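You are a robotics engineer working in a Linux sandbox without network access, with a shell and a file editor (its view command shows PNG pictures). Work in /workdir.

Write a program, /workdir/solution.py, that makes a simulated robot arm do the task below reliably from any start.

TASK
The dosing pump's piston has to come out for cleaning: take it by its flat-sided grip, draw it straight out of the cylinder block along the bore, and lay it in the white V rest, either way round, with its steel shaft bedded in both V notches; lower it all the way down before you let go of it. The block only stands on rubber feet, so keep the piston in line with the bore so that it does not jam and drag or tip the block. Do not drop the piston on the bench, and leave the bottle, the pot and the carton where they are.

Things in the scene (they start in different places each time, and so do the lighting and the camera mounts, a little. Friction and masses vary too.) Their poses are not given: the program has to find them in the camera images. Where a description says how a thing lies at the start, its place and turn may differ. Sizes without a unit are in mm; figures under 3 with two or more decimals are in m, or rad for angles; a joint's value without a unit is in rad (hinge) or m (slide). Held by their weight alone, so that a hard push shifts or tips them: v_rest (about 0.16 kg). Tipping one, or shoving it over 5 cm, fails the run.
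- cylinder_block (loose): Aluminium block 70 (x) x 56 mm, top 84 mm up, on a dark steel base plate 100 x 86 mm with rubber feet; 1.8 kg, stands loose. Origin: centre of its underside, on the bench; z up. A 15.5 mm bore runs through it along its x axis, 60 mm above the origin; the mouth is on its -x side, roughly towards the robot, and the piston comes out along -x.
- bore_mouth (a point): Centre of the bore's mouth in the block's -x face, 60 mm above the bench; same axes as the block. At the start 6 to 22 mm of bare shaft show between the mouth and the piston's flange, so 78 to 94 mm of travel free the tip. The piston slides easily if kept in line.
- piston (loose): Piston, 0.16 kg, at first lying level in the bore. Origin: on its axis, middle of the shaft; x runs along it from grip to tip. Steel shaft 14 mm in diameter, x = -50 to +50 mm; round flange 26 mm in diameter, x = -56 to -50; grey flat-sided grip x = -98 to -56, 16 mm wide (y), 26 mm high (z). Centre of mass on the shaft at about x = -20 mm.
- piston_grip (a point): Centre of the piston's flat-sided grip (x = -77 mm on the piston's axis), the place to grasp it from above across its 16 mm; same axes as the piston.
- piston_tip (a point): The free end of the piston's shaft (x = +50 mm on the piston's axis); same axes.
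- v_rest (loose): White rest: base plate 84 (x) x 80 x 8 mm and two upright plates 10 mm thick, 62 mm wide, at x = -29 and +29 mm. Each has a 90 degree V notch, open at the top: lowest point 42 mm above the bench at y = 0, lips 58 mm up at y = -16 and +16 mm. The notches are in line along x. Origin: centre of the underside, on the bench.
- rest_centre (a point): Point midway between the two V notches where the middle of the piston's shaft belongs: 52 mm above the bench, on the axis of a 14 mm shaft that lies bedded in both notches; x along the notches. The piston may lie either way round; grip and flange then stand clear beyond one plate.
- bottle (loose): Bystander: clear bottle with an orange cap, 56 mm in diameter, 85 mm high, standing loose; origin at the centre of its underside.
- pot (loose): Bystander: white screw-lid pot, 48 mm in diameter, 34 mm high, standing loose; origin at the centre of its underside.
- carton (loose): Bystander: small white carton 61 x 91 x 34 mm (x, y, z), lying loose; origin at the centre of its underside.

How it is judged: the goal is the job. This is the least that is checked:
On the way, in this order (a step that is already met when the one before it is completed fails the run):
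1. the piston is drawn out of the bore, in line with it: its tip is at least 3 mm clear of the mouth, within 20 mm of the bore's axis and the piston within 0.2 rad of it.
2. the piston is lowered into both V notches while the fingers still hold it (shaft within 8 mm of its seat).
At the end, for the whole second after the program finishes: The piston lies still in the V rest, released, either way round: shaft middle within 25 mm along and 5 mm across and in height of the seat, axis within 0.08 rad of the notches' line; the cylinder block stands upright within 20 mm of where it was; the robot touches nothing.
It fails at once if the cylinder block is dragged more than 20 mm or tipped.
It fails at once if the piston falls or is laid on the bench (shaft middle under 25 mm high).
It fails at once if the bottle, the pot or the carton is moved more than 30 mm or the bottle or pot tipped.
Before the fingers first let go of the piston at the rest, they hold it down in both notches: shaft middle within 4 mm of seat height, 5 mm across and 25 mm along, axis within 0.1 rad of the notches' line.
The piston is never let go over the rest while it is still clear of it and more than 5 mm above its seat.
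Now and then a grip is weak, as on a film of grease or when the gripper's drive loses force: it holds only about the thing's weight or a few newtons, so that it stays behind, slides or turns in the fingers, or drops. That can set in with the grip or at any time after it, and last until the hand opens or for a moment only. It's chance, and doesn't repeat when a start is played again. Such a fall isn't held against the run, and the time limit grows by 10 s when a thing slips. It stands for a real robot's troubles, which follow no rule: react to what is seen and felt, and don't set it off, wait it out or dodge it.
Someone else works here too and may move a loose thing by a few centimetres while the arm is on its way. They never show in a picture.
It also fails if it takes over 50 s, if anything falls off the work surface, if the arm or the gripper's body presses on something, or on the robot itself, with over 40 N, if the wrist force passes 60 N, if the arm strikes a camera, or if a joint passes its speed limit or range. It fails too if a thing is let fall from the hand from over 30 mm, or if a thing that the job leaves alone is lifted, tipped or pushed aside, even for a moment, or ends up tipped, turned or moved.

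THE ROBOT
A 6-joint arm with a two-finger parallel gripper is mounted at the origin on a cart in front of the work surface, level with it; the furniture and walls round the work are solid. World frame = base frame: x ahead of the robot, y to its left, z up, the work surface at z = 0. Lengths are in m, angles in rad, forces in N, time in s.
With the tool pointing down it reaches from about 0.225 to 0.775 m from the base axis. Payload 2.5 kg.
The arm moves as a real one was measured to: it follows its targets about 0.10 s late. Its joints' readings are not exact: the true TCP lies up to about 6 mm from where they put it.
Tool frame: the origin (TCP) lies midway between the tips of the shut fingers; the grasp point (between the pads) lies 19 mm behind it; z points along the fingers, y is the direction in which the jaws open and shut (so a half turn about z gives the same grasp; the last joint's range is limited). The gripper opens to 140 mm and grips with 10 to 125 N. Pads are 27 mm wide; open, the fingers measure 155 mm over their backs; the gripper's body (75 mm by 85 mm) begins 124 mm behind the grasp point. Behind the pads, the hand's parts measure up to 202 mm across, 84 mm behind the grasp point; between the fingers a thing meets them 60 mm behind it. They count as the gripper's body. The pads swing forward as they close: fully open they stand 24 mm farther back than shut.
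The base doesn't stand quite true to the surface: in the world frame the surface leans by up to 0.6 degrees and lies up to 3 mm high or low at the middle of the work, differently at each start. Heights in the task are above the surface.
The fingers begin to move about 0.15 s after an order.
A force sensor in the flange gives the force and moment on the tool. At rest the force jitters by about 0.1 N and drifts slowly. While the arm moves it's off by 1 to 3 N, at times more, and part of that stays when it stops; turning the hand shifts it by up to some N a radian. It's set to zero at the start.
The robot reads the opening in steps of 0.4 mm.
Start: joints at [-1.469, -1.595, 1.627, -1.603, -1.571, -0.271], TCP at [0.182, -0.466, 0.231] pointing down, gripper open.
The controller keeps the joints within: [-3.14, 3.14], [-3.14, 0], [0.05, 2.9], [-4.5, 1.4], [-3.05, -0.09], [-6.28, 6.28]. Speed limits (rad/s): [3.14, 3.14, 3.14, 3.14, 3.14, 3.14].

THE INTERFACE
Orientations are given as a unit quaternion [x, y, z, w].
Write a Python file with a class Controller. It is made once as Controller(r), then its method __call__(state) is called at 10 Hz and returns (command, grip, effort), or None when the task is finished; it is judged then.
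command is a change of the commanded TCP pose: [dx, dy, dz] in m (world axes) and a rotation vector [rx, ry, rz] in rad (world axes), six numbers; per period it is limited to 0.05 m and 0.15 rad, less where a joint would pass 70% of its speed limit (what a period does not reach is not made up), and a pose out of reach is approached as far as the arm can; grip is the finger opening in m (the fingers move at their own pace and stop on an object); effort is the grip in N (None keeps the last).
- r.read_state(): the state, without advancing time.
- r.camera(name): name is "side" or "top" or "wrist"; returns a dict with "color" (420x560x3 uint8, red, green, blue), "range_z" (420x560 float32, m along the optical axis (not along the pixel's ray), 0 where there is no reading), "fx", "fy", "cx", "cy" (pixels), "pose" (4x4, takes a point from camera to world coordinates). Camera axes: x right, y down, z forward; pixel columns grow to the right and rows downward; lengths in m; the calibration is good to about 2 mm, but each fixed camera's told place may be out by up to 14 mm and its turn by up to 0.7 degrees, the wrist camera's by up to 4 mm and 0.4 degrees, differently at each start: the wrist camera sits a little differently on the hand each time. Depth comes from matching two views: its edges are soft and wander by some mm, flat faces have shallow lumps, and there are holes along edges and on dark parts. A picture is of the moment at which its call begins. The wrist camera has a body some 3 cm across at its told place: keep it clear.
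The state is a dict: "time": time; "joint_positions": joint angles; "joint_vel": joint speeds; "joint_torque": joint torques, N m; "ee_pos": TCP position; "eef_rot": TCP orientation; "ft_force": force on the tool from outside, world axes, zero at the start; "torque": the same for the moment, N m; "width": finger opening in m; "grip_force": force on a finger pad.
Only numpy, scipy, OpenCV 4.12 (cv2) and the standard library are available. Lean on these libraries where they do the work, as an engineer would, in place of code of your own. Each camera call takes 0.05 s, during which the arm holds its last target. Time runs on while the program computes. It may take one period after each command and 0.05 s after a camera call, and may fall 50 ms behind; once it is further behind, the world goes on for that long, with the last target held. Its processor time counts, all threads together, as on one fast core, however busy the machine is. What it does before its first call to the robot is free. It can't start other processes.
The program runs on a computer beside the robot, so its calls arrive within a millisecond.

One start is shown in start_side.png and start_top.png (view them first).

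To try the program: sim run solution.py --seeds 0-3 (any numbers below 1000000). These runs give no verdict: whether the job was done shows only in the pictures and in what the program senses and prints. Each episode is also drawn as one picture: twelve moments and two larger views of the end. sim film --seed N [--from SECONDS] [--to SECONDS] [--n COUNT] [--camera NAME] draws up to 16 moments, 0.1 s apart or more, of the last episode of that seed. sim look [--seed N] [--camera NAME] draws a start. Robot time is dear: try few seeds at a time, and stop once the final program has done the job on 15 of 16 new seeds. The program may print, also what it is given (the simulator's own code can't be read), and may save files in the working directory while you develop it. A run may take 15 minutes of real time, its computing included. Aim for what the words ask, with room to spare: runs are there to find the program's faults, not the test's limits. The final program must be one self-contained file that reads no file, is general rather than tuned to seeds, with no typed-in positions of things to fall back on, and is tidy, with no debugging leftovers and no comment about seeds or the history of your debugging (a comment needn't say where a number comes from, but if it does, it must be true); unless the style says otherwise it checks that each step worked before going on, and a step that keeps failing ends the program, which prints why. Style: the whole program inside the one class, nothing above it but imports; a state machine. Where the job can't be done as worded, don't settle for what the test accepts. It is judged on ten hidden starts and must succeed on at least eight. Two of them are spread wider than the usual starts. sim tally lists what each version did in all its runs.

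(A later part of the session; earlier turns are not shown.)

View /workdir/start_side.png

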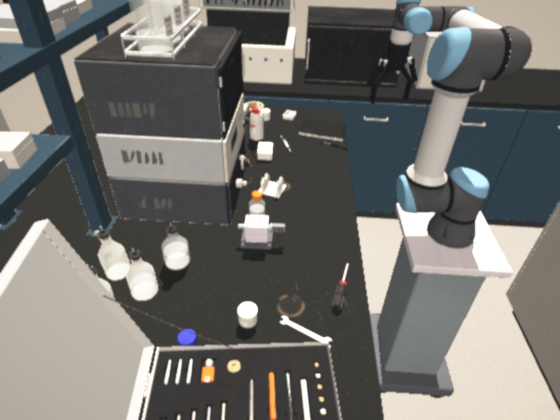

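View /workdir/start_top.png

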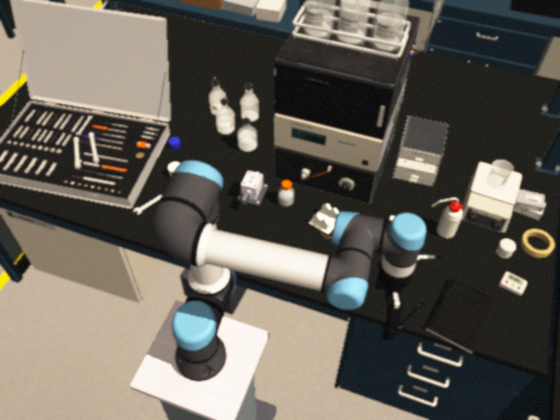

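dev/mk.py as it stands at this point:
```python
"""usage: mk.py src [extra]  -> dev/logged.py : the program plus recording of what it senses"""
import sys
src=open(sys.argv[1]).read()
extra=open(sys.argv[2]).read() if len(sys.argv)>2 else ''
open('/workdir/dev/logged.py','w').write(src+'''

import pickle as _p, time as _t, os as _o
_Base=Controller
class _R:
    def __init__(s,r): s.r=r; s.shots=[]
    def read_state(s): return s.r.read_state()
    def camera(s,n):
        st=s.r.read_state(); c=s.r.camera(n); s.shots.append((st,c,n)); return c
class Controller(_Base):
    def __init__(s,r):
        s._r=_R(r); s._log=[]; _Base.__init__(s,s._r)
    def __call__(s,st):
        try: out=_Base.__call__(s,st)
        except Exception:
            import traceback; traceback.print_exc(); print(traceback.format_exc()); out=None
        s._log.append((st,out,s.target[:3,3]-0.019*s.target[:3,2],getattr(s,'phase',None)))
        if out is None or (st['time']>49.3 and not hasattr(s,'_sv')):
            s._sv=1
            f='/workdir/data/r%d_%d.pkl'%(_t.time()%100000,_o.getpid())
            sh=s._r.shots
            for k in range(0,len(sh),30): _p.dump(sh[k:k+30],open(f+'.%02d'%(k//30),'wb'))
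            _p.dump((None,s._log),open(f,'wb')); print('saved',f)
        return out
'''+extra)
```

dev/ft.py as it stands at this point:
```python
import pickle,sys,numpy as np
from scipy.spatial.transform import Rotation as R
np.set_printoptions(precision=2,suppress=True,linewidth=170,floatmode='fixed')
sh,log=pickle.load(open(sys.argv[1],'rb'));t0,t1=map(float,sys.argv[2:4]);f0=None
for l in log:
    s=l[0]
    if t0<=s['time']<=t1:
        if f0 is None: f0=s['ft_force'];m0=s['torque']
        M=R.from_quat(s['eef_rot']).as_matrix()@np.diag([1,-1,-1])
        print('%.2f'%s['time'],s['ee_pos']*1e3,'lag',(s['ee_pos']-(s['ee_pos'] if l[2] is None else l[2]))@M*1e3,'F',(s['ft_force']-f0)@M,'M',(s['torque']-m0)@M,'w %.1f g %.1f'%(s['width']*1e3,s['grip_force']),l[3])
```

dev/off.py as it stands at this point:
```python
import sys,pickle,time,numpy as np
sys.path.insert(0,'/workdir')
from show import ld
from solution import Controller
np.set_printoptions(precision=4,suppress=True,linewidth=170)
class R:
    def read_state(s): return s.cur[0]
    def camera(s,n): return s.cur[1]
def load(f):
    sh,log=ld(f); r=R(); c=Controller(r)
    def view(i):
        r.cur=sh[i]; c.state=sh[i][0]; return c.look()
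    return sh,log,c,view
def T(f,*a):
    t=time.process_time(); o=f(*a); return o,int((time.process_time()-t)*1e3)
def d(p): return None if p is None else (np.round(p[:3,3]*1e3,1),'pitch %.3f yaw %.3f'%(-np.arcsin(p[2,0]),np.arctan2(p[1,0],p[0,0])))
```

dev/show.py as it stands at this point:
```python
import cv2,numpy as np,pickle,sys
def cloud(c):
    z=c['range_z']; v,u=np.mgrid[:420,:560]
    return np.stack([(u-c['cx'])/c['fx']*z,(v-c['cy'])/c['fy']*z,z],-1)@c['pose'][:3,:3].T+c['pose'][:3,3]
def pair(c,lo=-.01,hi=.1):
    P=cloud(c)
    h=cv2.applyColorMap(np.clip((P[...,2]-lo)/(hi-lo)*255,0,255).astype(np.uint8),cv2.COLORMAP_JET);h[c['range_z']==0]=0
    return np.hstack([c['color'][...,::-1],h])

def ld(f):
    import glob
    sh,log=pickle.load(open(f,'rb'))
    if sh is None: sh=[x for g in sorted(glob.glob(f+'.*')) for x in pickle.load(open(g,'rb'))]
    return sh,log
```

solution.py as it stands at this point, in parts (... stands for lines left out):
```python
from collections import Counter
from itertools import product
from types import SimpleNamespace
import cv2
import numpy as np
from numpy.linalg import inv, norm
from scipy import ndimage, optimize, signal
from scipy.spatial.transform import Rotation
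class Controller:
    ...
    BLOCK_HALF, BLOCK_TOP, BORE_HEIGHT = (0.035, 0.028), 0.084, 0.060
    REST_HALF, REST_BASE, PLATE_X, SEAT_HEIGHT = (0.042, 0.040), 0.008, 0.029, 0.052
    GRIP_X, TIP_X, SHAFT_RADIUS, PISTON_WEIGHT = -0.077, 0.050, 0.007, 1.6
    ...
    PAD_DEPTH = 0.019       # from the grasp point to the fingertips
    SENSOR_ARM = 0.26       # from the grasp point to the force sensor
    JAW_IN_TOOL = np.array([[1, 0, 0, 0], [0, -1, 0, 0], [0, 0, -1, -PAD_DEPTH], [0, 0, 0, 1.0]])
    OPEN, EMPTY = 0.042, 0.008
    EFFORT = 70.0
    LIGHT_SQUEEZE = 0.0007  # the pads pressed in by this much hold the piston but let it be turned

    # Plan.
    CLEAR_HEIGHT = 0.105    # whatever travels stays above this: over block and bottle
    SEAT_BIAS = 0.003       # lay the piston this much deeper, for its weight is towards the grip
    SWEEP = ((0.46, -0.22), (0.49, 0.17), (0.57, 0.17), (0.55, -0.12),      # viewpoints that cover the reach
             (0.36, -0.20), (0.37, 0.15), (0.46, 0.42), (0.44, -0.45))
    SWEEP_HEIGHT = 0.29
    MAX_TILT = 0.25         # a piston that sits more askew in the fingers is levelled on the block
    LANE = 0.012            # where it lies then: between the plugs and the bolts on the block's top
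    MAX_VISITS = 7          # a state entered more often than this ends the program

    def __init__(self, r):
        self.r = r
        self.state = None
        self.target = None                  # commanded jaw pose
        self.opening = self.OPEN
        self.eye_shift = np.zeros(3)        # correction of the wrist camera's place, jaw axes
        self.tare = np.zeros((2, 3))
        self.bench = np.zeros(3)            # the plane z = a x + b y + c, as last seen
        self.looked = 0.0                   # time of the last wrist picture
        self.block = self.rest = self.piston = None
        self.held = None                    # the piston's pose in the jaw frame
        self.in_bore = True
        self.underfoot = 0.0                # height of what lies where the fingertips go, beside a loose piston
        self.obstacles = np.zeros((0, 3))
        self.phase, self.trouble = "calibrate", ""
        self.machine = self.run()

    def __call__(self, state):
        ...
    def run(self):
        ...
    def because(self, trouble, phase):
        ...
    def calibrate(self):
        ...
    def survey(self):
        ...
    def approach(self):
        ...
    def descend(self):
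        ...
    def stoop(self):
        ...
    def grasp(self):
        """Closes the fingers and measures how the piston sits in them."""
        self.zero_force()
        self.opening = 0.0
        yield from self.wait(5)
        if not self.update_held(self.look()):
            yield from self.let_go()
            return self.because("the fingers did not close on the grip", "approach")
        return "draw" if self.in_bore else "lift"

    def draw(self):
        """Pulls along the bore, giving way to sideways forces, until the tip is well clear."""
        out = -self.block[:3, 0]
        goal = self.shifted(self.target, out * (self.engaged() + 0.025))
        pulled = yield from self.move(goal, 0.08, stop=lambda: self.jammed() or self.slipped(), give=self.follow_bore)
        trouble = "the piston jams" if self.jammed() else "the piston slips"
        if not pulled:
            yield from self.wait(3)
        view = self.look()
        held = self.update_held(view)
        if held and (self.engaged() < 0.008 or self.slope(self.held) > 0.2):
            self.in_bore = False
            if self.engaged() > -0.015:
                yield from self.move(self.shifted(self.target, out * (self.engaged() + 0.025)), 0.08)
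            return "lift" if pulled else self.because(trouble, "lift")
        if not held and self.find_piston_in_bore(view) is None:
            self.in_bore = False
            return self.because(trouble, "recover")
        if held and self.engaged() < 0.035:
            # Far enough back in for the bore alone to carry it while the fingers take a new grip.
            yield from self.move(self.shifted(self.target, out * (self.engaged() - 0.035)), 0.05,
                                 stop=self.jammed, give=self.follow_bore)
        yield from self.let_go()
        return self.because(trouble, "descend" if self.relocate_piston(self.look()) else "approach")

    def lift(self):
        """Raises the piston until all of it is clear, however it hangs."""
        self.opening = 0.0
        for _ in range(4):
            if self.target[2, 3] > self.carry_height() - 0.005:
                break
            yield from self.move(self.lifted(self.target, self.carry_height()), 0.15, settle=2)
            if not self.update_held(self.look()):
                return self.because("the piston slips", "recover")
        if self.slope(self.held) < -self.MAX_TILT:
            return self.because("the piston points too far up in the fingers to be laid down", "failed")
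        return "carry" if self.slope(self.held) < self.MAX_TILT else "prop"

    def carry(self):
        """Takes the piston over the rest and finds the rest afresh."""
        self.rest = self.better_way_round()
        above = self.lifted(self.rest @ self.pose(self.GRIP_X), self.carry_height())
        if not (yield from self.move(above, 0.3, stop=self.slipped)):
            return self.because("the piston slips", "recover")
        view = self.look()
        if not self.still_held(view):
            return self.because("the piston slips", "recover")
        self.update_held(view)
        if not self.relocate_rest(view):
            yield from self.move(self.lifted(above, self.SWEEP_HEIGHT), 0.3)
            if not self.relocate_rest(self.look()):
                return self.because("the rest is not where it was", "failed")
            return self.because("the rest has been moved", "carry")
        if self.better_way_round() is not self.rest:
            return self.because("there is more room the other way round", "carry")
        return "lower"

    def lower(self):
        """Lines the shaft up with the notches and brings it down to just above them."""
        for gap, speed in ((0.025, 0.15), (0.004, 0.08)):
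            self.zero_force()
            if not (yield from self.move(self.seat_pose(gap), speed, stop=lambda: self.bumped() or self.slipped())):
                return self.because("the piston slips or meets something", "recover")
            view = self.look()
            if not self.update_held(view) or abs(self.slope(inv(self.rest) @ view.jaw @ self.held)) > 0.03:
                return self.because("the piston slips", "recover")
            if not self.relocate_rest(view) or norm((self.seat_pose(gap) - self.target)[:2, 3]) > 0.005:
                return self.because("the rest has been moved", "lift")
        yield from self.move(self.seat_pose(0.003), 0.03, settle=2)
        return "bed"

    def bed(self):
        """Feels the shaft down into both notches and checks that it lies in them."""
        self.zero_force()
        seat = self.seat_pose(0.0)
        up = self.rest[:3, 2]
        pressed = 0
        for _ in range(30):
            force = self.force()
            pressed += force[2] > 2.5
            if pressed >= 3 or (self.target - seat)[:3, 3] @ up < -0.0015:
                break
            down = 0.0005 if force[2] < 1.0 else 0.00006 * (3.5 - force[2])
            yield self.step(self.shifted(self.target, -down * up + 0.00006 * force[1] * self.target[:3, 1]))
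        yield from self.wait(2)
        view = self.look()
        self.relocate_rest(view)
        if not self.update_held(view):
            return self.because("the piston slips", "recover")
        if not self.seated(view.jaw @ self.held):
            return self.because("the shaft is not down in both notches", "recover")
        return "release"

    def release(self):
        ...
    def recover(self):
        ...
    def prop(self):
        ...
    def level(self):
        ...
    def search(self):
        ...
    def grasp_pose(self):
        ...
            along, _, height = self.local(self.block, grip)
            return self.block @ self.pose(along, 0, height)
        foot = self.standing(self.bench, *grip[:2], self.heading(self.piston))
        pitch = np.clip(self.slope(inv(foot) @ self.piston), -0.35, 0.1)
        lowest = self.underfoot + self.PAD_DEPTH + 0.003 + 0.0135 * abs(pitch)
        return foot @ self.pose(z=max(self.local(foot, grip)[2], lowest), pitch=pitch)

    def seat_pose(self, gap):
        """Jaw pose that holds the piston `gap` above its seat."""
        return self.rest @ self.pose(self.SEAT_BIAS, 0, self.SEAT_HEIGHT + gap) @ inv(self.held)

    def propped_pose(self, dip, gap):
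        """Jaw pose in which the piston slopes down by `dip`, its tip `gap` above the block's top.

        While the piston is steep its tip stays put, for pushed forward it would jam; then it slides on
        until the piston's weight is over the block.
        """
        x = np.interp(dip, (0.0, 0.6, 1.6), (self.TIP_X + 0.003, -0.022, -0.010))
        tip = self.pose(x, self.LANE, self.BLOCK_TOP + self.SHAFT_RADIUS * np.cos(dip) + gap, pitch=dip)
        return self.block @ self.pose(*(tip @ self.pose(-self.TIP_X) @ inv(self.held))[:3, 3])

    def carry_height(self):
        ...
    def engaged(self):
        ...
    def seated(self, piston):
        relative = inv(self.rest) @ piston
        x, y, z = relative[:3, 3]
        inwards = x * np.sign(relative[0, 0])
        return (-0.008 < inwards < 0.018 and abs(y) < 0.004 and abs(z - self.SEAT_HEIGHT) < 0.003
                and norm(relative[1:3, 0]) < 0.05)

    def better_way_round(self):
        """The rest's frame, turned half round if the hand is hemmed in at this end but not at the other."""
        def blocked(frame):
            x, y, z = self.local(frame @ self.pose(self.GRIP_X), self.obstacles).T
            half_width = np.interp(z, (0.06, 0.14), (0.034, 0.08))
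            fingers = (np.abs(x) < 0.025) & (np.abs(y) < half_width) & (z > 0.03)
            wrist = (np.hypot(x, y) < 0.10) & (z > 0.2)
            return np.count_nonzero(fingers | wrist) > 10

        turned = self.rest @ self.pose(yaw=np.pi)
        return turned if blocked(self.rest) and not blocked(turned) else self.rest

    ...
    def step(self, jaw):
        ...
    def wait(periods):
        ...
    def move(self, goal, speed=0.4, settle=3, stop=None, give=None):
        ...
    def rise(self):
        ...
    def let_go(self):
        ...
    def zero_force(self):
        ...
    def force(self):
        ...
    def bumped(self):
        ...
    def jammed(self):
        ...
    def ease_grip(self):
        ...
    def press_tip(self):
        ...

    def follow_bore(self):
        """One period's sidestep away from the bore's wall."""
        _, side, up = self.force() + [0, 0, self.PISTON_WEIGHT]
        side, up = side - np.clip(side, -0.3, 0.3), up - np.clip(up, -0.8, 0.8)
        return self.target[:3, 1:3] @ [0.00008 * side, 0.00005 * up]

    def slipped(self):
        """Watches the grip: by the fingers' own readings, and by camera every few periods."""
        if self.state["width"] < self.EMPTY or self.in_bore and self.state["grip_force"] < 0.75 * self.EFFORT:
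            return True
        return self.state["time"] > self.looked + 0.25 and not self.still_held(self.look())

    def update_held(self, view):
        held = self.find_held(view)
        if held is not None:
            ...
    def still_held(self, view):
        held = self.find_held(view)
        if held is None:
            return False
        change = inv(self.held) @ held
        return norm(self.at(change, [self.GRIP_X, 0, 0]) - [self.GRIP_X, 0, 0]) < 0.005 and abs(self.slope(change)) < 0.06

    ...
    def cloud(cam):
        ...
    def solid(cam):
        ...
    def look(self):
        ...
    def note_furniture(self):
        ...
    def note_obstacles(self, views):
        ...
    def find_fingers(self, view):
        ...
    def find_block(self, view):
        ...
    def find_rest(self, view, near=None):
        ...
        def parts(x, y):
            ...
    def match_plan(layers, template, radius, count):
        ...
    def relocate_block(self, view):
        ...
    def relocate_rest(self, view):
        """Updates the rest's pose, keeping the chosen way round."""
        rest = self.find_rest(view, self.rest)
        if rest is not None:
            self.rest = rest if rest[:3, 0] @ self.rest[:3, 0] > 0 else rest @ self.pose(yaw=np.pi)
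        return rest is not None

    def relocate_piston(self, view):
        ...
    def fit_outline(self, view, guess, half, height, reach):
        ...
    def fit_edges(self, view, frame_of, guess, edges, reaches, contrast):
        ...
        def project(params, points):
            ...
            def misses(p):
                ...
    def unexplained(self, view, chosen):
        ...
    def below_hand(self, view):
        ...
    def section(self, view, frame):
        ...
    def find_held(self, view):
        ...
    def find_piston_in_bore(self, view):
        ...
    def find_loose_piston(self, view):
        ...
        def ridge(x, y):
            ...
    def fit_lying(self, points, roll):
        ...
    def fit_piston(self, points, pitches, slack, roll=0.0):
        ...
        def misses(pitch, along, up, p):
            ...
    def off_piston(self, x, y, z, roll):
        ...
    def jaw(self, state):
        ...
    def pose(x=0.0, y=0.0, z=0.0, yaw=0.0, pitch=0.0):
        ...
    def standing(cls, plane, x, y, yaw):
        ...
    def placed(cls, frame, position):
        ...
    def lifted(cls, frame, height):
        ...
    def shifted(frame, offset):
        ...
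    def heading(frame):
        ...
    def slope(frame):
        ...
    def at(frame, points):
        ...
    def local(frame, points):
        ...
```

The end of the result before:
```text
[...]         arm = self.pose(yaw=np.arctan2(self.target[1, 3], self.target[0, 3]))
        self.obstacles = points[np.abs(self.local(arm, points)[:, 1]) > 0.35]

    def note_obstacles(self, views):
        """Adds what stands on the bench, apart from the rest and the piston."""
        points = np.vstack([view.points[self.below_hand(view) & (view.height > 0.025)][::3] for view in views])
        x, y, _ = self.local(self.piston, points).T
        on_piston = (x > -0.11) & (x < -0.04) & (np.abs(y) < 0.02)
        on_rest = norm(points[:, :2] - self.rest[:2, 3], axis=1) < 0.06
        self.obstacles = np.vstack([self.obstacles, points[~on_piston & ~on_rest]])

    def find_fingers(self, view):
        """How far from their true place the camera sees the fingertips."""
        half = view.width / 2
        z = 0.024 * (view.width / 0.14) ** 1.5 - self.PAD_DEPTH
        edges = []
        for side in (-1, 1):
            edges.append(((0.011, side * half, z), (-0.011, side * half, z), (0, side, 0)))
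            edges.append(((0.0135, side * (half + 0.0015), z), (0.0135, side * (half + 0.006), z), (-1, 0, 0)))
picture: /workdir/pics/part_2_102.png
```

```bash
cd /workdir; python3 - <<'E'
s=open('solution.py').read()
def rep(a,b):
    global s
    assert s.count(a)==1,a
    s=s.replace(a,b)
rep("""        pulled = yield from self.move(goal, 0.08, stop=lambda: self.jammed() or self.slipped(), give=self.follow_bore)
        trouble = "the piston jams" if self.jammed() else "the piston slips"
""","""        pulled = yield from self.move(goal, 0.08, give=self.follow_bore,
                                      stop=lambda: self.jammed() or self.slack() or self.slipped())
        trouble = "the piston jams" if self.jammed() else "the grip goes slack" if self.slack() else "the piston slips"
""")
rep("""    def slipped(self):
        \"\"\"Watches the grip: by the fingers' own readings, and by camera every few periods.\"\"\"
        if self.state["width"] < self.EMPTY or self.in_bore and self.state["grip_force"] < 0.75 * self.EFFORT:
""","""    def slack(self):
        return self.state["grip_force"] < 0.75 * self.EFFORT

    def slipped(self):
        \"\"\"Watches the piston in the fingers: by their opening, and by camera every few periods.\"\"\"
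        if self.state["width"] < self.EMPTY:
""")
rep("""        return norm(self.at(change, [self.GRIP_X, 0, 0]) - [self.GRIP_X, 0, 0]) < 0.005 and abs(self.slope(change)) < 0.06
""","""        grip = np.array([self.GRIP_X, 0, 0])
        return norm(self.at(change, grip) - grip) < 0.005 and abs(self.slope(change)) < 0.06
""")
open('solution.py','w').write(s)
E
cat > dev/x.py <<'E'
    def find_held(s,v):
        h=_Base.find_held(s,v)
        if s.in_bore: print('   h %.2f'%s.state['time'], None if h is None else ((s.at(h,[-.077,0,0])[[0,2]]*1e3).round(1), round(s.slope(h),3)), round(s.state['grip_force'],1))
        return h
E
python3 dev/mk.py solution.py dev/x.py; sim run dev/logged.py --seeds 102-103
```

```text
seed 102: ran (20.97 s, 0.38 s of it while the program computed)
  peaks (forces smoothed over 0.04 s; joint_speed as a share of its limit): {'wrist_N': 6.13, 'joint_speed': 0.31}; upsets: ['v_rest was moved 26 mm at 12.8 s']
  printed:
       h 7.67 (array([ 0.7, -0.1]), np.float64(-0.001)) 70.4
       h 8.03 (array([ 0.5, -0.1]), np.float64(0.002)) 70.3
       h 8.38 (array([ 0.1, -0.3]), np.float64(0.007)) 70.2
       h 8.72 (array([ 0.1, -0.2]), np.float64(0.009)) 70.1
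       h 9.07 (array([ 0.2, -0.2]), np.float64(0.007)) 70.1
       h 9.43 (array([ 0.6, -0.2]), np.float64(0.005)) 70.1
       h 9.78 (array([ 0.9, -0.3]), np.float64(0.005)) 70.0
       h 10.12 (array([ 0.8, -0.3]), np.float64(0.005)) 70.0
       h 10.68 (array([ 0.9, -0.2]), np.float64(0.005)) 70.0
    The piston lies in the rest.
    saved /workdir/data/r25566_2709.pkl
seed 103: ran (21.22 s, 0.32 s of it while the program computed)
  peaks (forces smoothed over 0.04 s; joint_speed as a share of its limit): {'wrist_N': 5.97, 'joint_speed': 0.31}; upsets: ['v_rest was moved 18 mm at 12.6 s']
  printed:
       h 7.81 (array([ 0.6, -0.2]), np.float64(0.001)) 70.3
       h 8.16 (array([ 0.5, -0.2]), np.float64(0.001)) 70.1
       h 8.51 (array([ 0.9, -0.4]), np.float64(0.003)) 70.1
       h 8.86 (array([-0.1, -0.2]), np.float64(0.009)) 70.0
       h 9.21 (array([ 0.1, -0.3]), np.float64(0.006)) 70.0
       h 9.56 (array([ 0.8, -0.3]), np.float64(0.005)) 70.0
       h 9.91 (array([ 0.8, -0.3]), np.float64(0.005)) 69.9
       h 10.26 (array([ 0.9, -0.4]), np.float64(0.005)) 69.9
       h 10.81 (array([ 0.3, -0.3]), np.float64(0.006)) 69.9
    13.1 s, carry: the piston slips
    The piston lies in the rest.
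    saved /workdir/data/r25570_2712.pkl
seed 102 drawn, picture: /workdir/pics/film_34_102.png
seed 103 drawn, picture: /workdir/pics/film_34_103.png
2 run
```

```bash
cd /workdir; python3 dev/ft.py data/r25570_2712.pkl 12.2 14 | awk '{print $1,$(NF-4),$(NF-3),$(NF-2),$(NF-1),$NF}' | tr '\n' ';'; echo; sim run solution.py --seeds 200-203;  sim run solution.py --seeds 204-207
```

```text
12.21 w 13.6 g 69.9 carry;12.36 w 13.6 g 69.9 carry;12.46 w 13.6 g 69.9 carry;12.56 w 13.6 g 69.9 carry;12.71 w 13.6 g 69.9 carry;12.81 w 13.6 g 70.5 carry;12.91 w 13.6 g 70.5 carry;13.06 w 13.6 g 70.5 recover;13.16 w 13.6 g 70.5 recover;13.26 w 13.6 g 70.5 recover;13.36 w 13.6 g 70.5 recover;13.46 w 13.6 g 70.5 carry;13.61 w 13.6 g 70.5 carry;13.71 w 13.6 g 70.5 carry;13.81 w 13.6 g 70.5 carry;13.96 w 13.6 g 70.5 carry;
seed 200: ran (21.32 s, 0.53 s of it while the program computed)
  peaks (forces smoothed over 0.04 s; joint_speed as a share of its limit): {'wrist_N': 3.92, 'joint_speed': 0.29}
  printed:
    The piston lies in the rest.
seed 201: ran (20.67 s, 0.33 s of it while the program computed)
  peaks (forces smoothed over 0.04 s; joint_speed as a share of its limit): {'wrist_N': 5.59, 'joint_speed': 0.29}
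  printed:
    The piston lies in the rest.
seed 202: ran (20.19 s, 0.29 s of it while the program computed)
  peaks (forces smoothed over 0.04 s; joint_speed as a share of its limit): {'wrist_N': 3.81, 'joint_speed': 0.44}
  printed:
    The piston lies in the rest.
seed 203: ran (21.75 s, 0.35 s of it while the program computed)
  peaks (forces smoothed over 0.04 s; joint_speed as a share of its limit): {'wrist_N': 5.51, 'joint_speed': 0.33}; upsets: ['v_rest was moved 23 mm at 13.9 s']
  printed:
    The piston lies in the rest.
seed 200 drawn, picture: /workdir/pics/film_38_200.png
seed 201 drawn, picture: /workdir/pics/film_38_201.png
seed 202 drawn, picture: /workdir/pics/film_38_202.png
seed 203 drawn, picture: /workdir/pics/film_38_203.png
4 run
seed 204: ran (19.56 s, 0.36 s of it while the program computed)
  peaks (forces smoothed over 0.04 s; joint_speed as a share of its limit): {'wrist_N': 7.42, 'joint_speed': 0.42}
  printed:
    The piston lies in the rest.
seed 205: ran (20.57 s, 0.57 s of it while the program computed)
  peaks (forces smoothed over 0.04 s; joint_speed as a share of its limit): {'wrist_N': 5.85, 'joint_speed': 0.47}; upsets: ['v_rest was moved 21 mm at 3.8 s']
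  printed:
    The piston lies in the rest.
seed 206: ran (24.46 s, 0.61 s of it while the program computed)
  peaks (forces smoothed over 0.04 s; joint_speed as a share of its limit): {'wrist_N': 3.6, 'joint_speed': 0.29}; upsets: ['v_rest was moved 22 mm at 13.9 s']
  printed:
    16.4 s, lower: the rest has been moved
    The piston lies in the rest.
seed 207: ran (23.33 s, 0.23 s of it while the program computed)
  peaks (forces smoothed over 0.04 s; joint_speed as a share of its limit): {'wrist_N': 5.17, 'joint_speed': 0.29}; upsets: ['v_rest was moved 16 mm at 15.5 s']
  printed:
    8.8 s, draw: the grip goes slack
    The piston lies in the rest.
seed 204 drawn, picture: /workdir/pics/film_42_204.png
seed 205 drawn, picture: /workdir/pics/film_42_205.png
seed 206 drawn, picture: /workdir/pics/film_42_206.png
seed 207 drawn, picture: /workdir/pics/film_42_207.png
4 run
```

```bash
cd /workdir; cat > dev/x.py <<'E'
    def fit_edges(s,v,f,g,*a):
        p,q=_Base.fit_edges(s,v,f,g,*a); print('   e %.2f'%s.state['time'],s.phase,np.round(g,4),p.round(4),q); return p,q
    def match_plan(s,*a):
        o=_Base.match_plan(*a); print('   m',np.round(o[0],3)); return o
E
python3 dev/mk.py solution.py dev/x.py; sim run dev/logged.py --seeds 206; sim film --seed 206 --from 12.5 --to 17 --n 12 --camera wrist
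```

```text
seed 206: ran (22.02 s, 0.07 s of it while the program computed)
  peaks (forces smoothed over 0.04 s; joint_speed as a share of its limit): {'wrist_N': 6.08, 'joint_speed': 0.29}; upsets: ['v_rest was moved 22 mm at 14.2 s']
  printed:
       e 0.75 calibrate [0 0] [ 0.0019 -0.0006] 1.0
       m [ 0.897  0.465 -0.273 -0.19 ]
       e 2.60 survey [ 0.465  -0.273  -0.1895] [ 0.4649 -0.2719 -0.198 ] 1.0
       e 4.35 survey [0.6367 0.282  0.5942] [0.6366 0.2814 0.5782] 0.984375
       e 5.50 approach [0.6382 0.2784 0.5777] [0.6381 0.2779 0.5775] 1.0
       e 6.05 approach [0.638  0.2784 0.5581] [0.638  0.2778 0.5772] 0.984375
       e 7.20 descend [0.6382 0.2777 0.5777] [0.638  0.2776 0.5767] 0.984375
       m [ 0.339  0.456 -0.246 -0.19 ]
       e 15.45 carry [ 0.4559 -0.2461 -0.1895] [ 0.4559 -0.2495 -0.1981] 0.875
       m [ 0.472  0.457 -0.25  -0.19 ]
       e 16.60 lower [ 0.4575 -0.2498 -0.1895] [ 0.4566 -0.2494 -0.1968] 0.8125
       m [ 0.77   0.457 -0.25  -0.19 ]
       e 17.50 lower [ 0.4571 -0.2499 -0.1895] [ 0.4564 -0.2494 -0.1957] 0.75
       m [ 0.788  0.455 -0.25  -0.19 ]
       e 19.15 bed [ 0.4549 -0.2503 -0.1895] [ 0.4564 -0.2494 -0.197 ] 0.734375
       m [ 0.782  0.456 -0.25  -0.19 ]
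       e 20.60 release [ 0.4559 -0.25   -0.1895] [ 0.4562 -0.2492 -0.1983] 0.90625
       m [ 0.995  0.435 -0.246 -0.168]
    The piston lies in the rest.
    saved /workdir/data/r25779_2923.pkl
seed 206 drawn, picture: /workdir/pics/film_43_206.png
1 run
picture: /workdir/pics/part_3_206.png
```

```bash
cd /workdir; cat > dev/t8.py <<'E'
from off import *
import solution
for f in sys.argv[1:]:
    sh,log,c,view=load(f); c.eye_shift-=c.find_fingers(view(1)); c.relocate_rest
    c.rest=c.find_rest(view(2)); c.block=c.find_block(view(4)); c.relocate_rest(view(len(sh)-1)); true=c.rest.copy()
    fe=c.fit_edges; out=[]
    def spy(v,fr,g,*a):
        p,q=fe(v,fr,g,*a); e=c.local(true,np.array([[*g[:2],0],[*p[:2],0]]))[:,:2]*1e3
        out.append('%s->%s %.2f'%(e[0].round(),e[1].round(),q)); return p,q
    c.fit_edges=spy; hs=[]
    for i in range(len(sh)-8,len(sh)-1):
        v=view(i); c.rest=true.copy(); r=c.find_rest(v,true); h=c.find_held(v); hs.append(None if h is None else round(h[0,3]*1e3,1))
    print(f,out,hs)
E
python3 dev/t8.py data/r2[35]???_????.pkl | sed 's/np.float64//g'
```

```text
data/r23279_1348.pkl ['[1. 1.]->[ 0. -0.] 0.86', '[-1. -2.]->[ 0. -0.] 0.88', '[-1. -0.]->[ 0. -0.] 0.89', '[1. 0.]->[ 0. -0.] 0.84', '[1. 1.]->[ 0. -0.] 0.83', '[ 1. -0.]->[ 1. -0.] 0.81', '[ 1. -0.]->[ 1. -1.] 0.81'] [(77.1), (76.6), (76.9), (76.9), (76.9), (76.8), (77.0)]
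data/r23284_1351.pkl ['[1. 0.]->[ 0. -0.] 0.86', '[0. 1.]->[ 0. -0.] 0.84', '[ 1. -2.]->[ 0. -0.] 0.83', '[-0. -1.]->[-0. -0.] 0.81', '[1. 3.]->[ 0. -0.] 0.81', '[ 1. -1.]->[ 0. -1.] 0.78', '[ 0. -2.]->[ 0. -0.] 0.78'] [(77.6), (77.4), (77.0), (77.2), (77.2), (77.1), (77.4)]
data/r23287_1353.pkl ['[ 1. -0.]->[-0. -0.] 0.84', '[ 0. -2.]->[-0. -0.] 0.86', '[ 0. -1.]->[-0. -1.] 0.88', '[ 1. -1.]->[-0. -1.] 0.86', '[1. 0.]->[-0. -1.] 0.84', '[ 1. -1.]->[-0. -1.] 0.84', '[ 2. -1.]->[ 0. -0.] 0.84'] [(73.9), (74.1), (74.0), (74.2), (74.1), (74.1), (74.8)]
data/r23288_1349.pkl ['[1. 0.]->[-0.  0.] 0.88', '[2. 0.]->[-0.  0.] 0.88', '[1. 0.]->[ 0. -0.] 0.84', '[1. 1.]->[ 0. -0.] 0.84', '[0. 1.]->[-0.  0.] 0.81', '[-0.  1.]->[ 0. -0.] 0.78', '[0. 1.]->[ 0. -0.] 0.78'] [(77.1), (77.2), (77.4), (77.1), (77.3), (77.4), (77.8)]
data/r23696_1666.pkl ['[ 1. -1.]->[-0. -0.] 0.86', '[-1. -0.]->[-0. -0.] 0.88', '[ 1. -1.]->[-0. -0.] 0.86', '[ 1. -1.]->[-0. -0.] 0.86', '[ 1. -1.]->[-0. -0.] 0.81', '[1. 2.]->[-0. -0.] 0.81', '[-1. -1.]->[-0. -0.] 0.81'] [(77.0), (77.2), (76.7), (77.3), (77.4), (77.3), (77.2)]
data/r25566_2709.pkl ['[ 1. -1.]->[-0. -0.] 0.88', '[0. 0.]->[-0. -0.] 0.88', '[-2. -1.]->[-0. -0.] 0.88', '[-0. -3.]->[ 0. -0.] 0.83', '[-0.  0.]->[-0.  0.] 0.80', '[-0. -1.]->[ 0. -0.] 0.77', '[ 0. -0.]->[ 0. -0.] 0.75'] [(77.4), (77.9), (77.2), (77.8), (77.5), (77.8), (78.0)]
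data/r25570_2712.pkl ['[-2. -1.]->[-0.  0.] 0.88', '[-1. -1.]->[-1.  0.] 0.86', '[-0. -0.]->[0. 0.] 0.77', '[-1. -1.]->[ 0. -0.] 0.75', '[ 0. -1.]->[0. 0.] 0.73', '[-0. -0.]->[0. 0.] 0.72', '[ 1. -1.]->[-0.  0.] 0.72'] [(77.3), (77.3), (77.3), (76.5), (76.6), (76.5), (76.8)]
data/r25779_2923.pkl ['[-1.  3.]->[-0. -0.] 0.88', '[-1. -0.]->[-0.  0.] 0.88', '[-1. -0.]->[0. 0.] 0.86', '[ 1. -0.]->[ 0. -0.] 0.81', '[ 1. -1.]->[0. 0.] 0.80', '[ 1. -0.]->[ 0. -0.] 0.75', '[-1. -1.]->[ 0. -0.] 0.73'] [(77.2), (77.1), (76.9), (77.0), (77.0), (77.6), (76.5)]
```

```bash
cd /workdir; sim run solution.py --seeds 208-211;  sim run solution.py --seeds 212-215
```

```text
seed 208: ran (22.62 s, 0.22 s of it while the program computed)
  peaks (forces smoothed over 0.04 s; joint_speed as a share of its limit): {'wrist_N': 4.03, 'joint_speed': 0.29}
  printed:
    The piston lies in the rest.
seed 209: ran (21.27 s, 0.17 s of it while the program computed)
  peaks (forces smoothed over 0.04 s; joint_speed as a share of its limit): {'wrist_N': 4.06, 'joint_speed': 0.31}
  printed:
    The piston lies in the rest.
seed 210: ran (20.96 s, 0.31 s of it while the program computed)
  peaks (forces smoothed over 0.04 s; joint_speed as a share of its limit): {'wrist_N': 5.97, 'joint_speed': 0.29}; upsets: ['v_rest was moved 23 mm at 13.1 s']
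  printed:
    The piston lies in the rest.
seed 211: ran (20.3 s, 0.15 s of it while the program computed)
  peaks (forces smoothed over 0.04 s; joint_speed as a share of its limit): {'wrist_N': 10.0, 'joint_speed': 0.26}; upsets: ['v_rest was moved 22 mm at 11.8 s']
  printed:
    13.6 s, lower: the piston slips or meets something
    15.7 s, lower: the piston slips or meets something
    17.9 s, lower: the piston slips or meets something
    18.9 s, lift: the piston points too far up in the fingers to be laid down
    Gave up: the piston points too far up in the fingers to be laid down.
seed 208 drawn, picture: /workdir/pics/film_47_208.png
seed 209 drawn, picture: /workdir/pics/film_47_209.png
seed 210 drawn, picture: /workdir/pics/film_47_210.png
seed 211 drawn, picture: /workdir/pics/film_47_211.png
4 run
seed 212: ran (23.54 s, 0.24 s of it while the program computed)
  peaks (forces smoothed over 0.04 s; joint_speed as a share of its limit): {'wrist_N': 4.77, 'joint_speed': 0.29}
  printed:
    9.1 s, draw: the grip goes slack
    The piston lies in the rest.
seed 213: ran (20.85 s, 0.4 s of it while the program computed)
  peaks (forces smoothed over 0.04 s; joint_speed as a share of its limit): {'wrist_N': 4.03, 'joint_speed': 0.29}
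  printed:
    The piston lies in the rest.
seed 214: ran (21.42 s, 0.32 s of it while the program computed)
  peaks (forces smoothed over 0.04 s; joint_speed as a share of its limit): {'wrist_N': 3.9, 'joint_speed': 0.33}; upsets: ['v_rest was moved 24 mm at 13.5 s']
  printed:
    The piston lies in the rest.
seed 215: ran (20.6 s, 0.25 s of it while the program computed)
  peaks (forces smoothed over 0.04 s; joint_speed as a share of its limit): {'wrist_N': 3.77, 'joint_speed': 0.36}; upsets: ['v_rest was moved 25 mm at 12.7 s']
  printed:
    The piston lies in the rest.
seed 212 drawn, picture: /workdir/pics/film_51_212.png
seed 213 drawn, picture: /workdir/pics/film_51_213.png
seed 214 drawn, picture: /workdir/pics/film_51_214.png
seed 215 drawn, picture: /workdir/pics/film_51_215.png
4 run
```

```bash
cd /workdir; sim film --seed 211 --from 11.4 --to 19 --n 16 --camera wrist
```

View /workdir/pics/film_47_211.png

```text
picture: /workdir/pics/part_4_211.png
```

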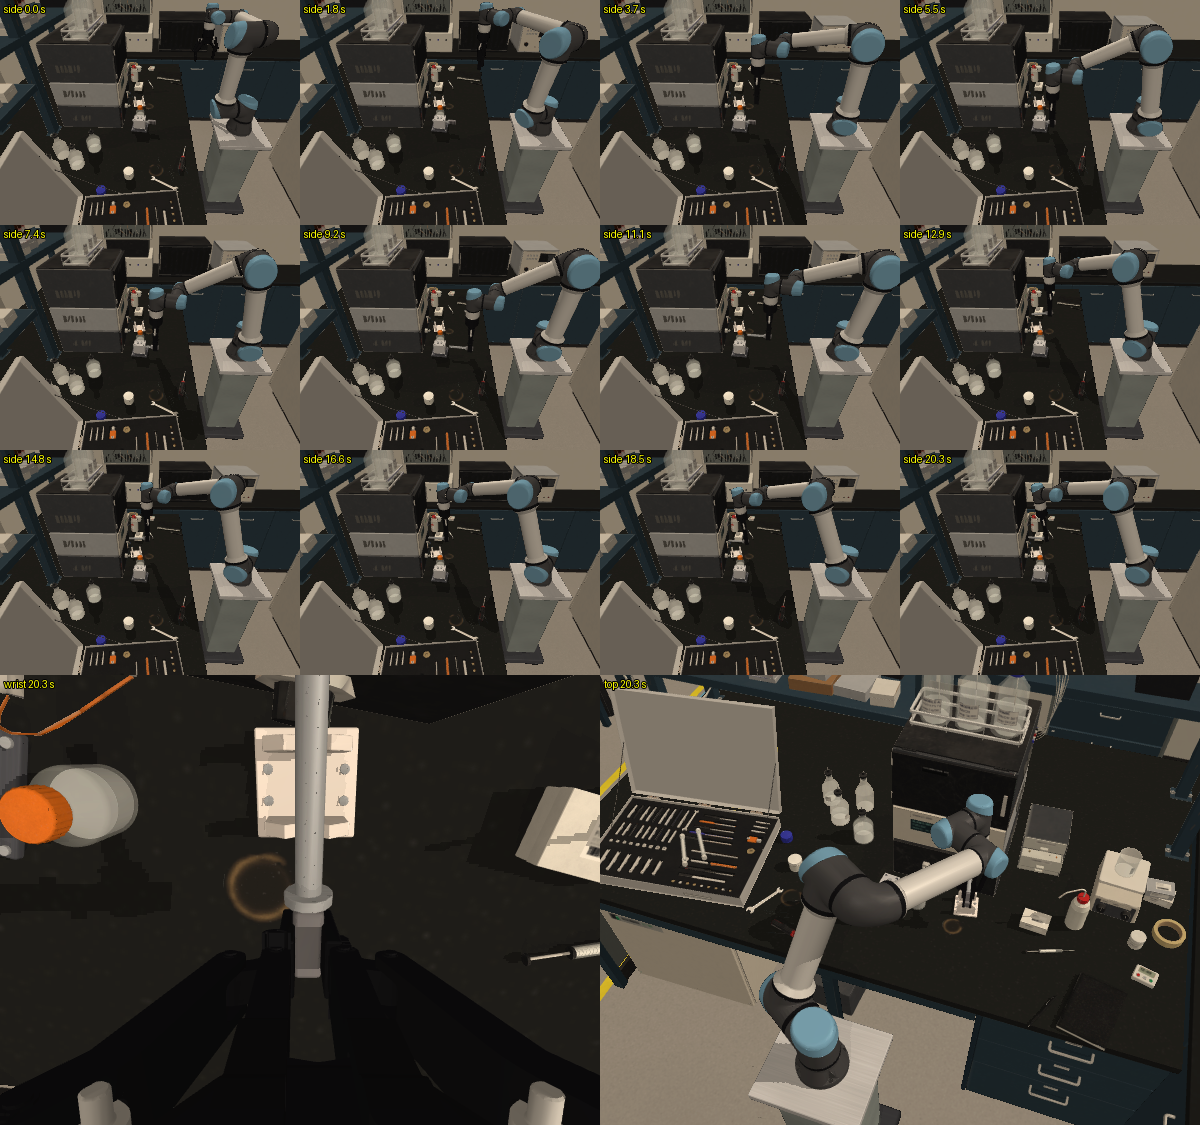

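```bash
cd /workdir; python3 dev/mk.py solution.py; sim run dev/logged.py --seeds 211 | tee out.txt; f=$(grep saved out.txt | awk '{print $2}'); cat > dev/t9.py <<'E'
from off import *
import cv2
sh,log,c,view=load(sys.argv[1]); c.eye_shift-=c.find_fingers(view(1)); c.rest=c.find_rest(view(2)); print(d(c.rest)); c.block=c.find_block(view(4))
ts=[s[0]['time'] for s in sh]; tl=[l[0]['time'] for l in log if l[3]=='lower'][0]; i=int(np.searchsorted(ts,tl+.01))-1
v=view(i); c.relocate_rest(v); print(d(c.rest))
ims=[]
for k in (2,i,len(sh)-1):
    v=view(k); m=c.solid(v.cam).take(v.pixels); p=c.local(c.rest,v.points[m]); p=p[(abs(p[:,0])<.12)&(abs(p[:,1])<.06)&(p[:,2]<.2)]; p=p[np.argsort(p[:,2])]
    im=np.zeros((900,620,3),np.uint8); col=cv2.applyColorMap(np.clip(p[:,2]/.15*255,0,255).astype(np.uint8)[:,None],cv2.COLORMAP_JET)[:,0]
    for q,kk in zip(p,col):
        cv2.circle(im,(int(310+q[0]*2500),int(160-q[1]*2500)),1,kk.tolist(),-1)
        if abs(q[1])<.03: cv2.circle(im,(int(310+q[0]*2500),int(880-q[2]*2500)),0,(255,255,255),-1)
    im[880::-50,::6]=(0,160,0); im[::6,10::50]=(0,160,0); ims.append(im)
cv2.imwrite('pics/a.png',np.hstack(ims))
from show import pair
cv2.imwrite('pics/b.png',np.vstack([pair(sh[k][1],0,.15) for k in (2,i)]))
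E
python3 dev/t9.py $f
```

View /workdir/pics/a.png

View /workdir/pics/b.png

```text
seed 211: ran (20.28 s, 0.13 s of it while the program computed)
  peaks (forces smoothed over 0.04 s; joint_speed as a share of its limit): {'wrist_N': 10.05, 'joint_speed': 0.26}; upsets: ['v_rest was moved 22 mm at 11.8 s']
  printed:
    13.6 s, lower: the piston slips or meets something
    15.7 s, lower: the piston slips or meets something
    17.9 s, lower: the piston slips or meets something
    18.9 s, lift: the piston points too far up in the fingers to be laid down
    Gave up: the piston points too far up in the fingers to be laid down.
    saved /workdir/data/r26045_3174.pkl
seed 211 drawn, picture: /workdir/pics/film_52_211.png
1 run
(array([ 651.3, -243.2,   -8.7]), 'pitch 0.004 yaw 0.192')
(array([ 671.5, -236.5,   -7.6]), 'pitch 0.004 yaw 0.192')
```

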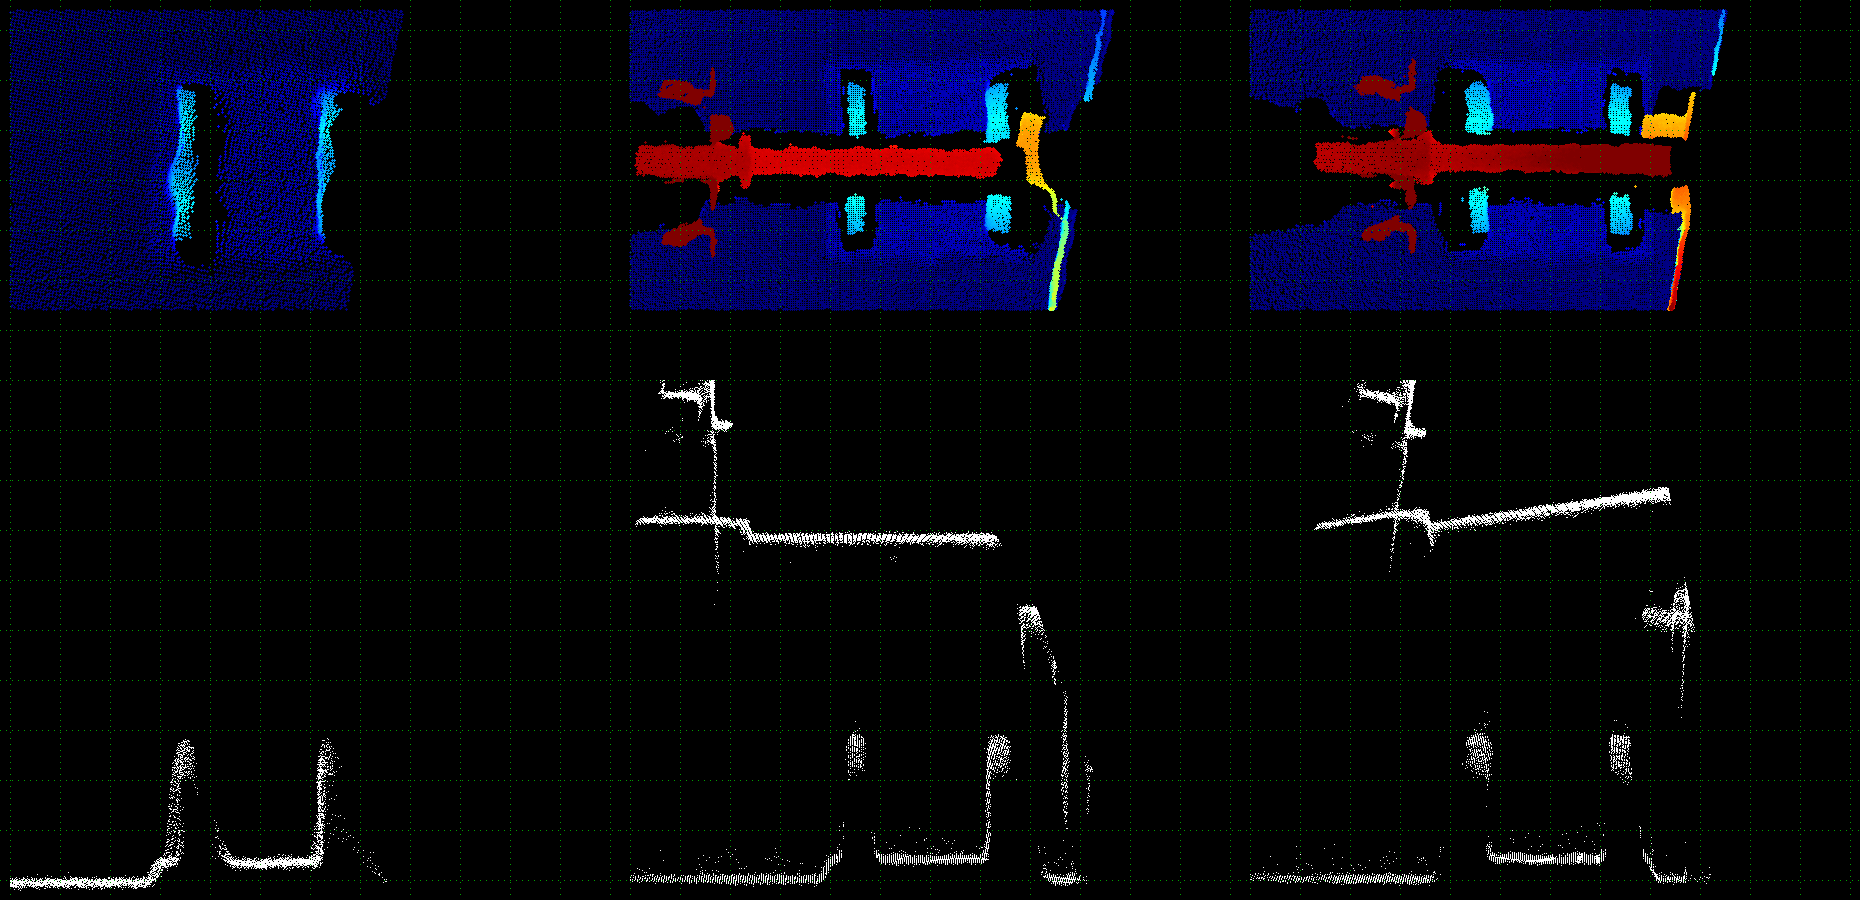

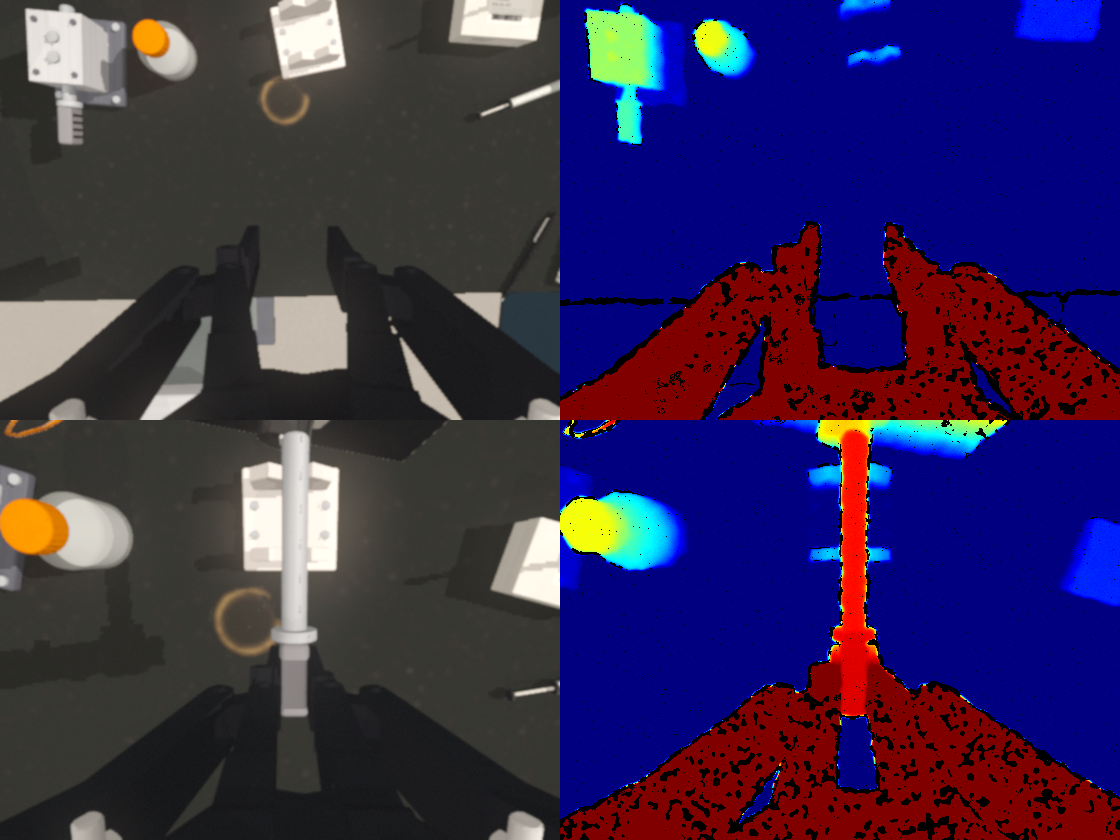

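```bash
cd /workdir; cp solution.py dev/v_before_knob.py; python3 - <<'E'
s=open('solution.py').read()
def rep(a,b):
    global s
    assert s.count(a)==1,a
    s=s.replace(a,b)
def between(a,b,new):
    global s
    i=s.index(a); j=s.index(b,i); s=s[:i]+new+s[j:]
rep("""    SEAT_BIAS = 0.003       # lay the piston this much deeper, for its weight is towards the grip
""","""    SETBACK = 0.028         # where the tip is hemmed in, the piston comes down this far back and slides in low
""")
rep("""        self.in_bore = True
""","""        self.in_bore = True
        self.hemmed_in = False              # something may overhang the tip's place in the rest
""")
between("    def carry(self):","    def bed(self):",'''    def carry(self):
        """Takes the piston over the rest and finds the rest afresh."""
        self.rest = self.better_way_round()
        self.hemmed_in |= self.tip_crowded()
        above = self.lifted(self.rest @ self.pose(self.GRIP_X - self.SETBACK * self.hemmed_in), self.carry_height())
        if not (yield from self.move(above, 0.3, stop=self.slipped)):
            return self.because("the piston slips", "recover")
        view = self.look()
        if not self.still_held(view):
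            return self.because("the piston slips", "recover")
        self.update_held(view)
        if not self.relocate_rest(view):
            yield from self.move(self.lifted(above, self.SWEEP_HEIGHT), 0.3)
            if not self.relocate_rest(self.look()):
                return self.because("the rest is not where it was", "failed")
            return self.because("the rest has been moved", "carry")
        if self.better_way_round() is not self.rest:
            return self.because("there is more room the other way round", "carry")
        self.hemmed_in |= self.tip_crowded()
        return "lower"

    def lower(self):
        """Lines the shaft up with the notches and brings it down to just above them."""
        back = self.SETBACK * self.hemmed_in
        # Height above the seat, distance back from it, speed, and whether to look there.
        legs = [(0.025, back, 0.15, True), (0.004, 0.0, 0.08, True)]
        if self.hemmed_in:
            legs.insert(1, (0.007, back, 0.08, False))
        for gap, back, speed, check in legs:
            self.zero_force()
            if not (yield from self.move(self.seat_pose(gap, back), speed, 3 if check else 1,
                                         stop=lambda: self.bumped() or self.slipped())):
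                self.hemmed_in |= self.bumped()
                return self.because("the piston meets something" if self.bumped() else "the piston slips", "recover")
            if not check:
                continue
            view = self.look()
            if not self.update_held(view) or abs(self.slope(inv(self.rest) @ view.jaw @ self.held)) > 0.03:
                return self.because("the piston slips", "recover")
            if not self.relocate_rest(view) or norm((self.seat_pose(gap, back) - self.target)[:2, 3]) > 0.005:
                return self.because("the shaft is not in line over the notches", "lift")
        yield from self.move(self.seat_pose(0.003), 0.03, settle=2)
        return "bed"

''')
rep("""        self.opening = 0.0
        for _ in range(4):
""","""        self.opening = 0.0
        along, across, _ = self.local(self.rest, self.target[:3, 3])
        excess = along - self.GRIP_X + self.SETBACK
        if self.hemmed_in and 0.008 < excess < 0.045 and abs(across) < 0.01:
            yield from self.move(self.shifted(self.target, -excess * self.rest[:3, 0]), 0.08, settle=1)
        for _ in range(4):
""")
between("    def seat_pose(self","    def propped_pose(",'''    def seat_pose(self, gap, back=0.0):
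        """Jaw pose that holds the piston `gap` above its seat and `back` from it.

        The piston's weight is towards its grip, so it goes a little deeper than the middle if there is room.
        """
        along = -0.004 if self.hemmed_in else 0.003
        return self.rest @ self.pose(along - back, 0, self.SEAT_HEIGHT + gap) @ inv(self.held)

''')
rep("(-0.008 < inwards","(-0.009 < inwards")
rep("""    def better_way_round(self):""",'''    def tip_crowded(self):
        """Whether something stands near the tip's place. Furniture is only roughly located and has knobs on it."""
        x, y, z = self.local(self.rest @ self.pose(self.TIP_X), self.obstacles).T
        return np.count_nonzero((z > 0.045) & (np.hypot(x, y) < np.where(z > 0.2, 0.075, 0.015))) > 10

    def better_way_round(self):''')
rep("""        rest = self.find_rest(view, self.rest)
""","""        rest = self.find_rest(view, self.rest)
        if rest is None:
            last = (*self.rest[:2, 3], self.heading(self.rest))
            rest = self.fit_outline(view, last, self.REST_HALF, self.REST_BASE, 6)
""")
open('solution.py','w').write(s)
E
cat > dev/t10.py <<'E'
from off import *
for f in sys.argv[1:]:
    sh,log,c,view=load(f); c.r.cur=sh[0]; c.target=c.jaw(sh[0][0]); c.note_furniture(); c.eye_shift-=c.find_fingers(view(1)); c.rest=c.find_rest(view(2))
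    o=c.obstacles; t=o[(abs(o[:,1]+.15)<.15)&(o[:,0]<.9)]
    x,y,z=c.local(c.rest@c.pose(.05),o).T
    print(f,d(c.rest),c.tip_crowded(),np.sort(np.hypot(x,y))[10].round(3),np.percentile(t[:,0],[0,1,10]))
E
python3 dev/t10.py data/r2[356]???_????.pkl; awk 'length>120{print FNR": "length}' solution.py
```

```text
data/r23279_1348.pkl (array([ 615.4, -129.9,   -4.5]), 'pitch -0.001 yaw -0.188') True 0.061 [0.7121 0.7192 0.726 ]
data/r23284_1351.pkl (array([545.5, -45.3,  -4.4]), 'pitch 0.008 yaw 0.416') False 0.115 [0.7018 0.7056 0.7118]
data/r23287_1353.pkl (array([508.6, -85.3,  -0.3]), 'pitch 0.017 yaw -0.425') False 0.161 [0.7126 0.7202 0.7256]
data/r23288_1349.pkl (array([ 586.4, -253.4,   -7.6]), 'pitch -0.001 yaw 0.321') False 0.088 [0.7142 0.722  0.7298]
data/r23696_1666.pkl (array([ 562.9, -240.3,   -3.6]), 'pitch 0.006 yaw 0.001') False 0.129 [0.7304 0.7407 0.7482]
data/r25566_2709.pkl (array([ 498.3, -222.1,  -13.8]), 'pitch 0.007 yaw -0.369') False 0.187 [0.7206 0.7309 0.7377]
data/r25570_2712.pkl (array([ 504.6, -186.3,   -9.7]), 'pitch 0.001 yaw -0.007') False 0.162 [0.7092 0.7166 0.7225]
data/r25779_2923.pkl (array([ 464.9, -271.9,  -11. ]), 'pitch -0.001 yaw -0.198') False 0.202 [0.7082 0.7142 0.7204]
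data/r26045_3174.pkl (array([ 651.3, -243.2,   -8.7]), 'pitch 0.004 yaw 0.192') True 0.017 [0.7094 0.7156 0.7212]
```

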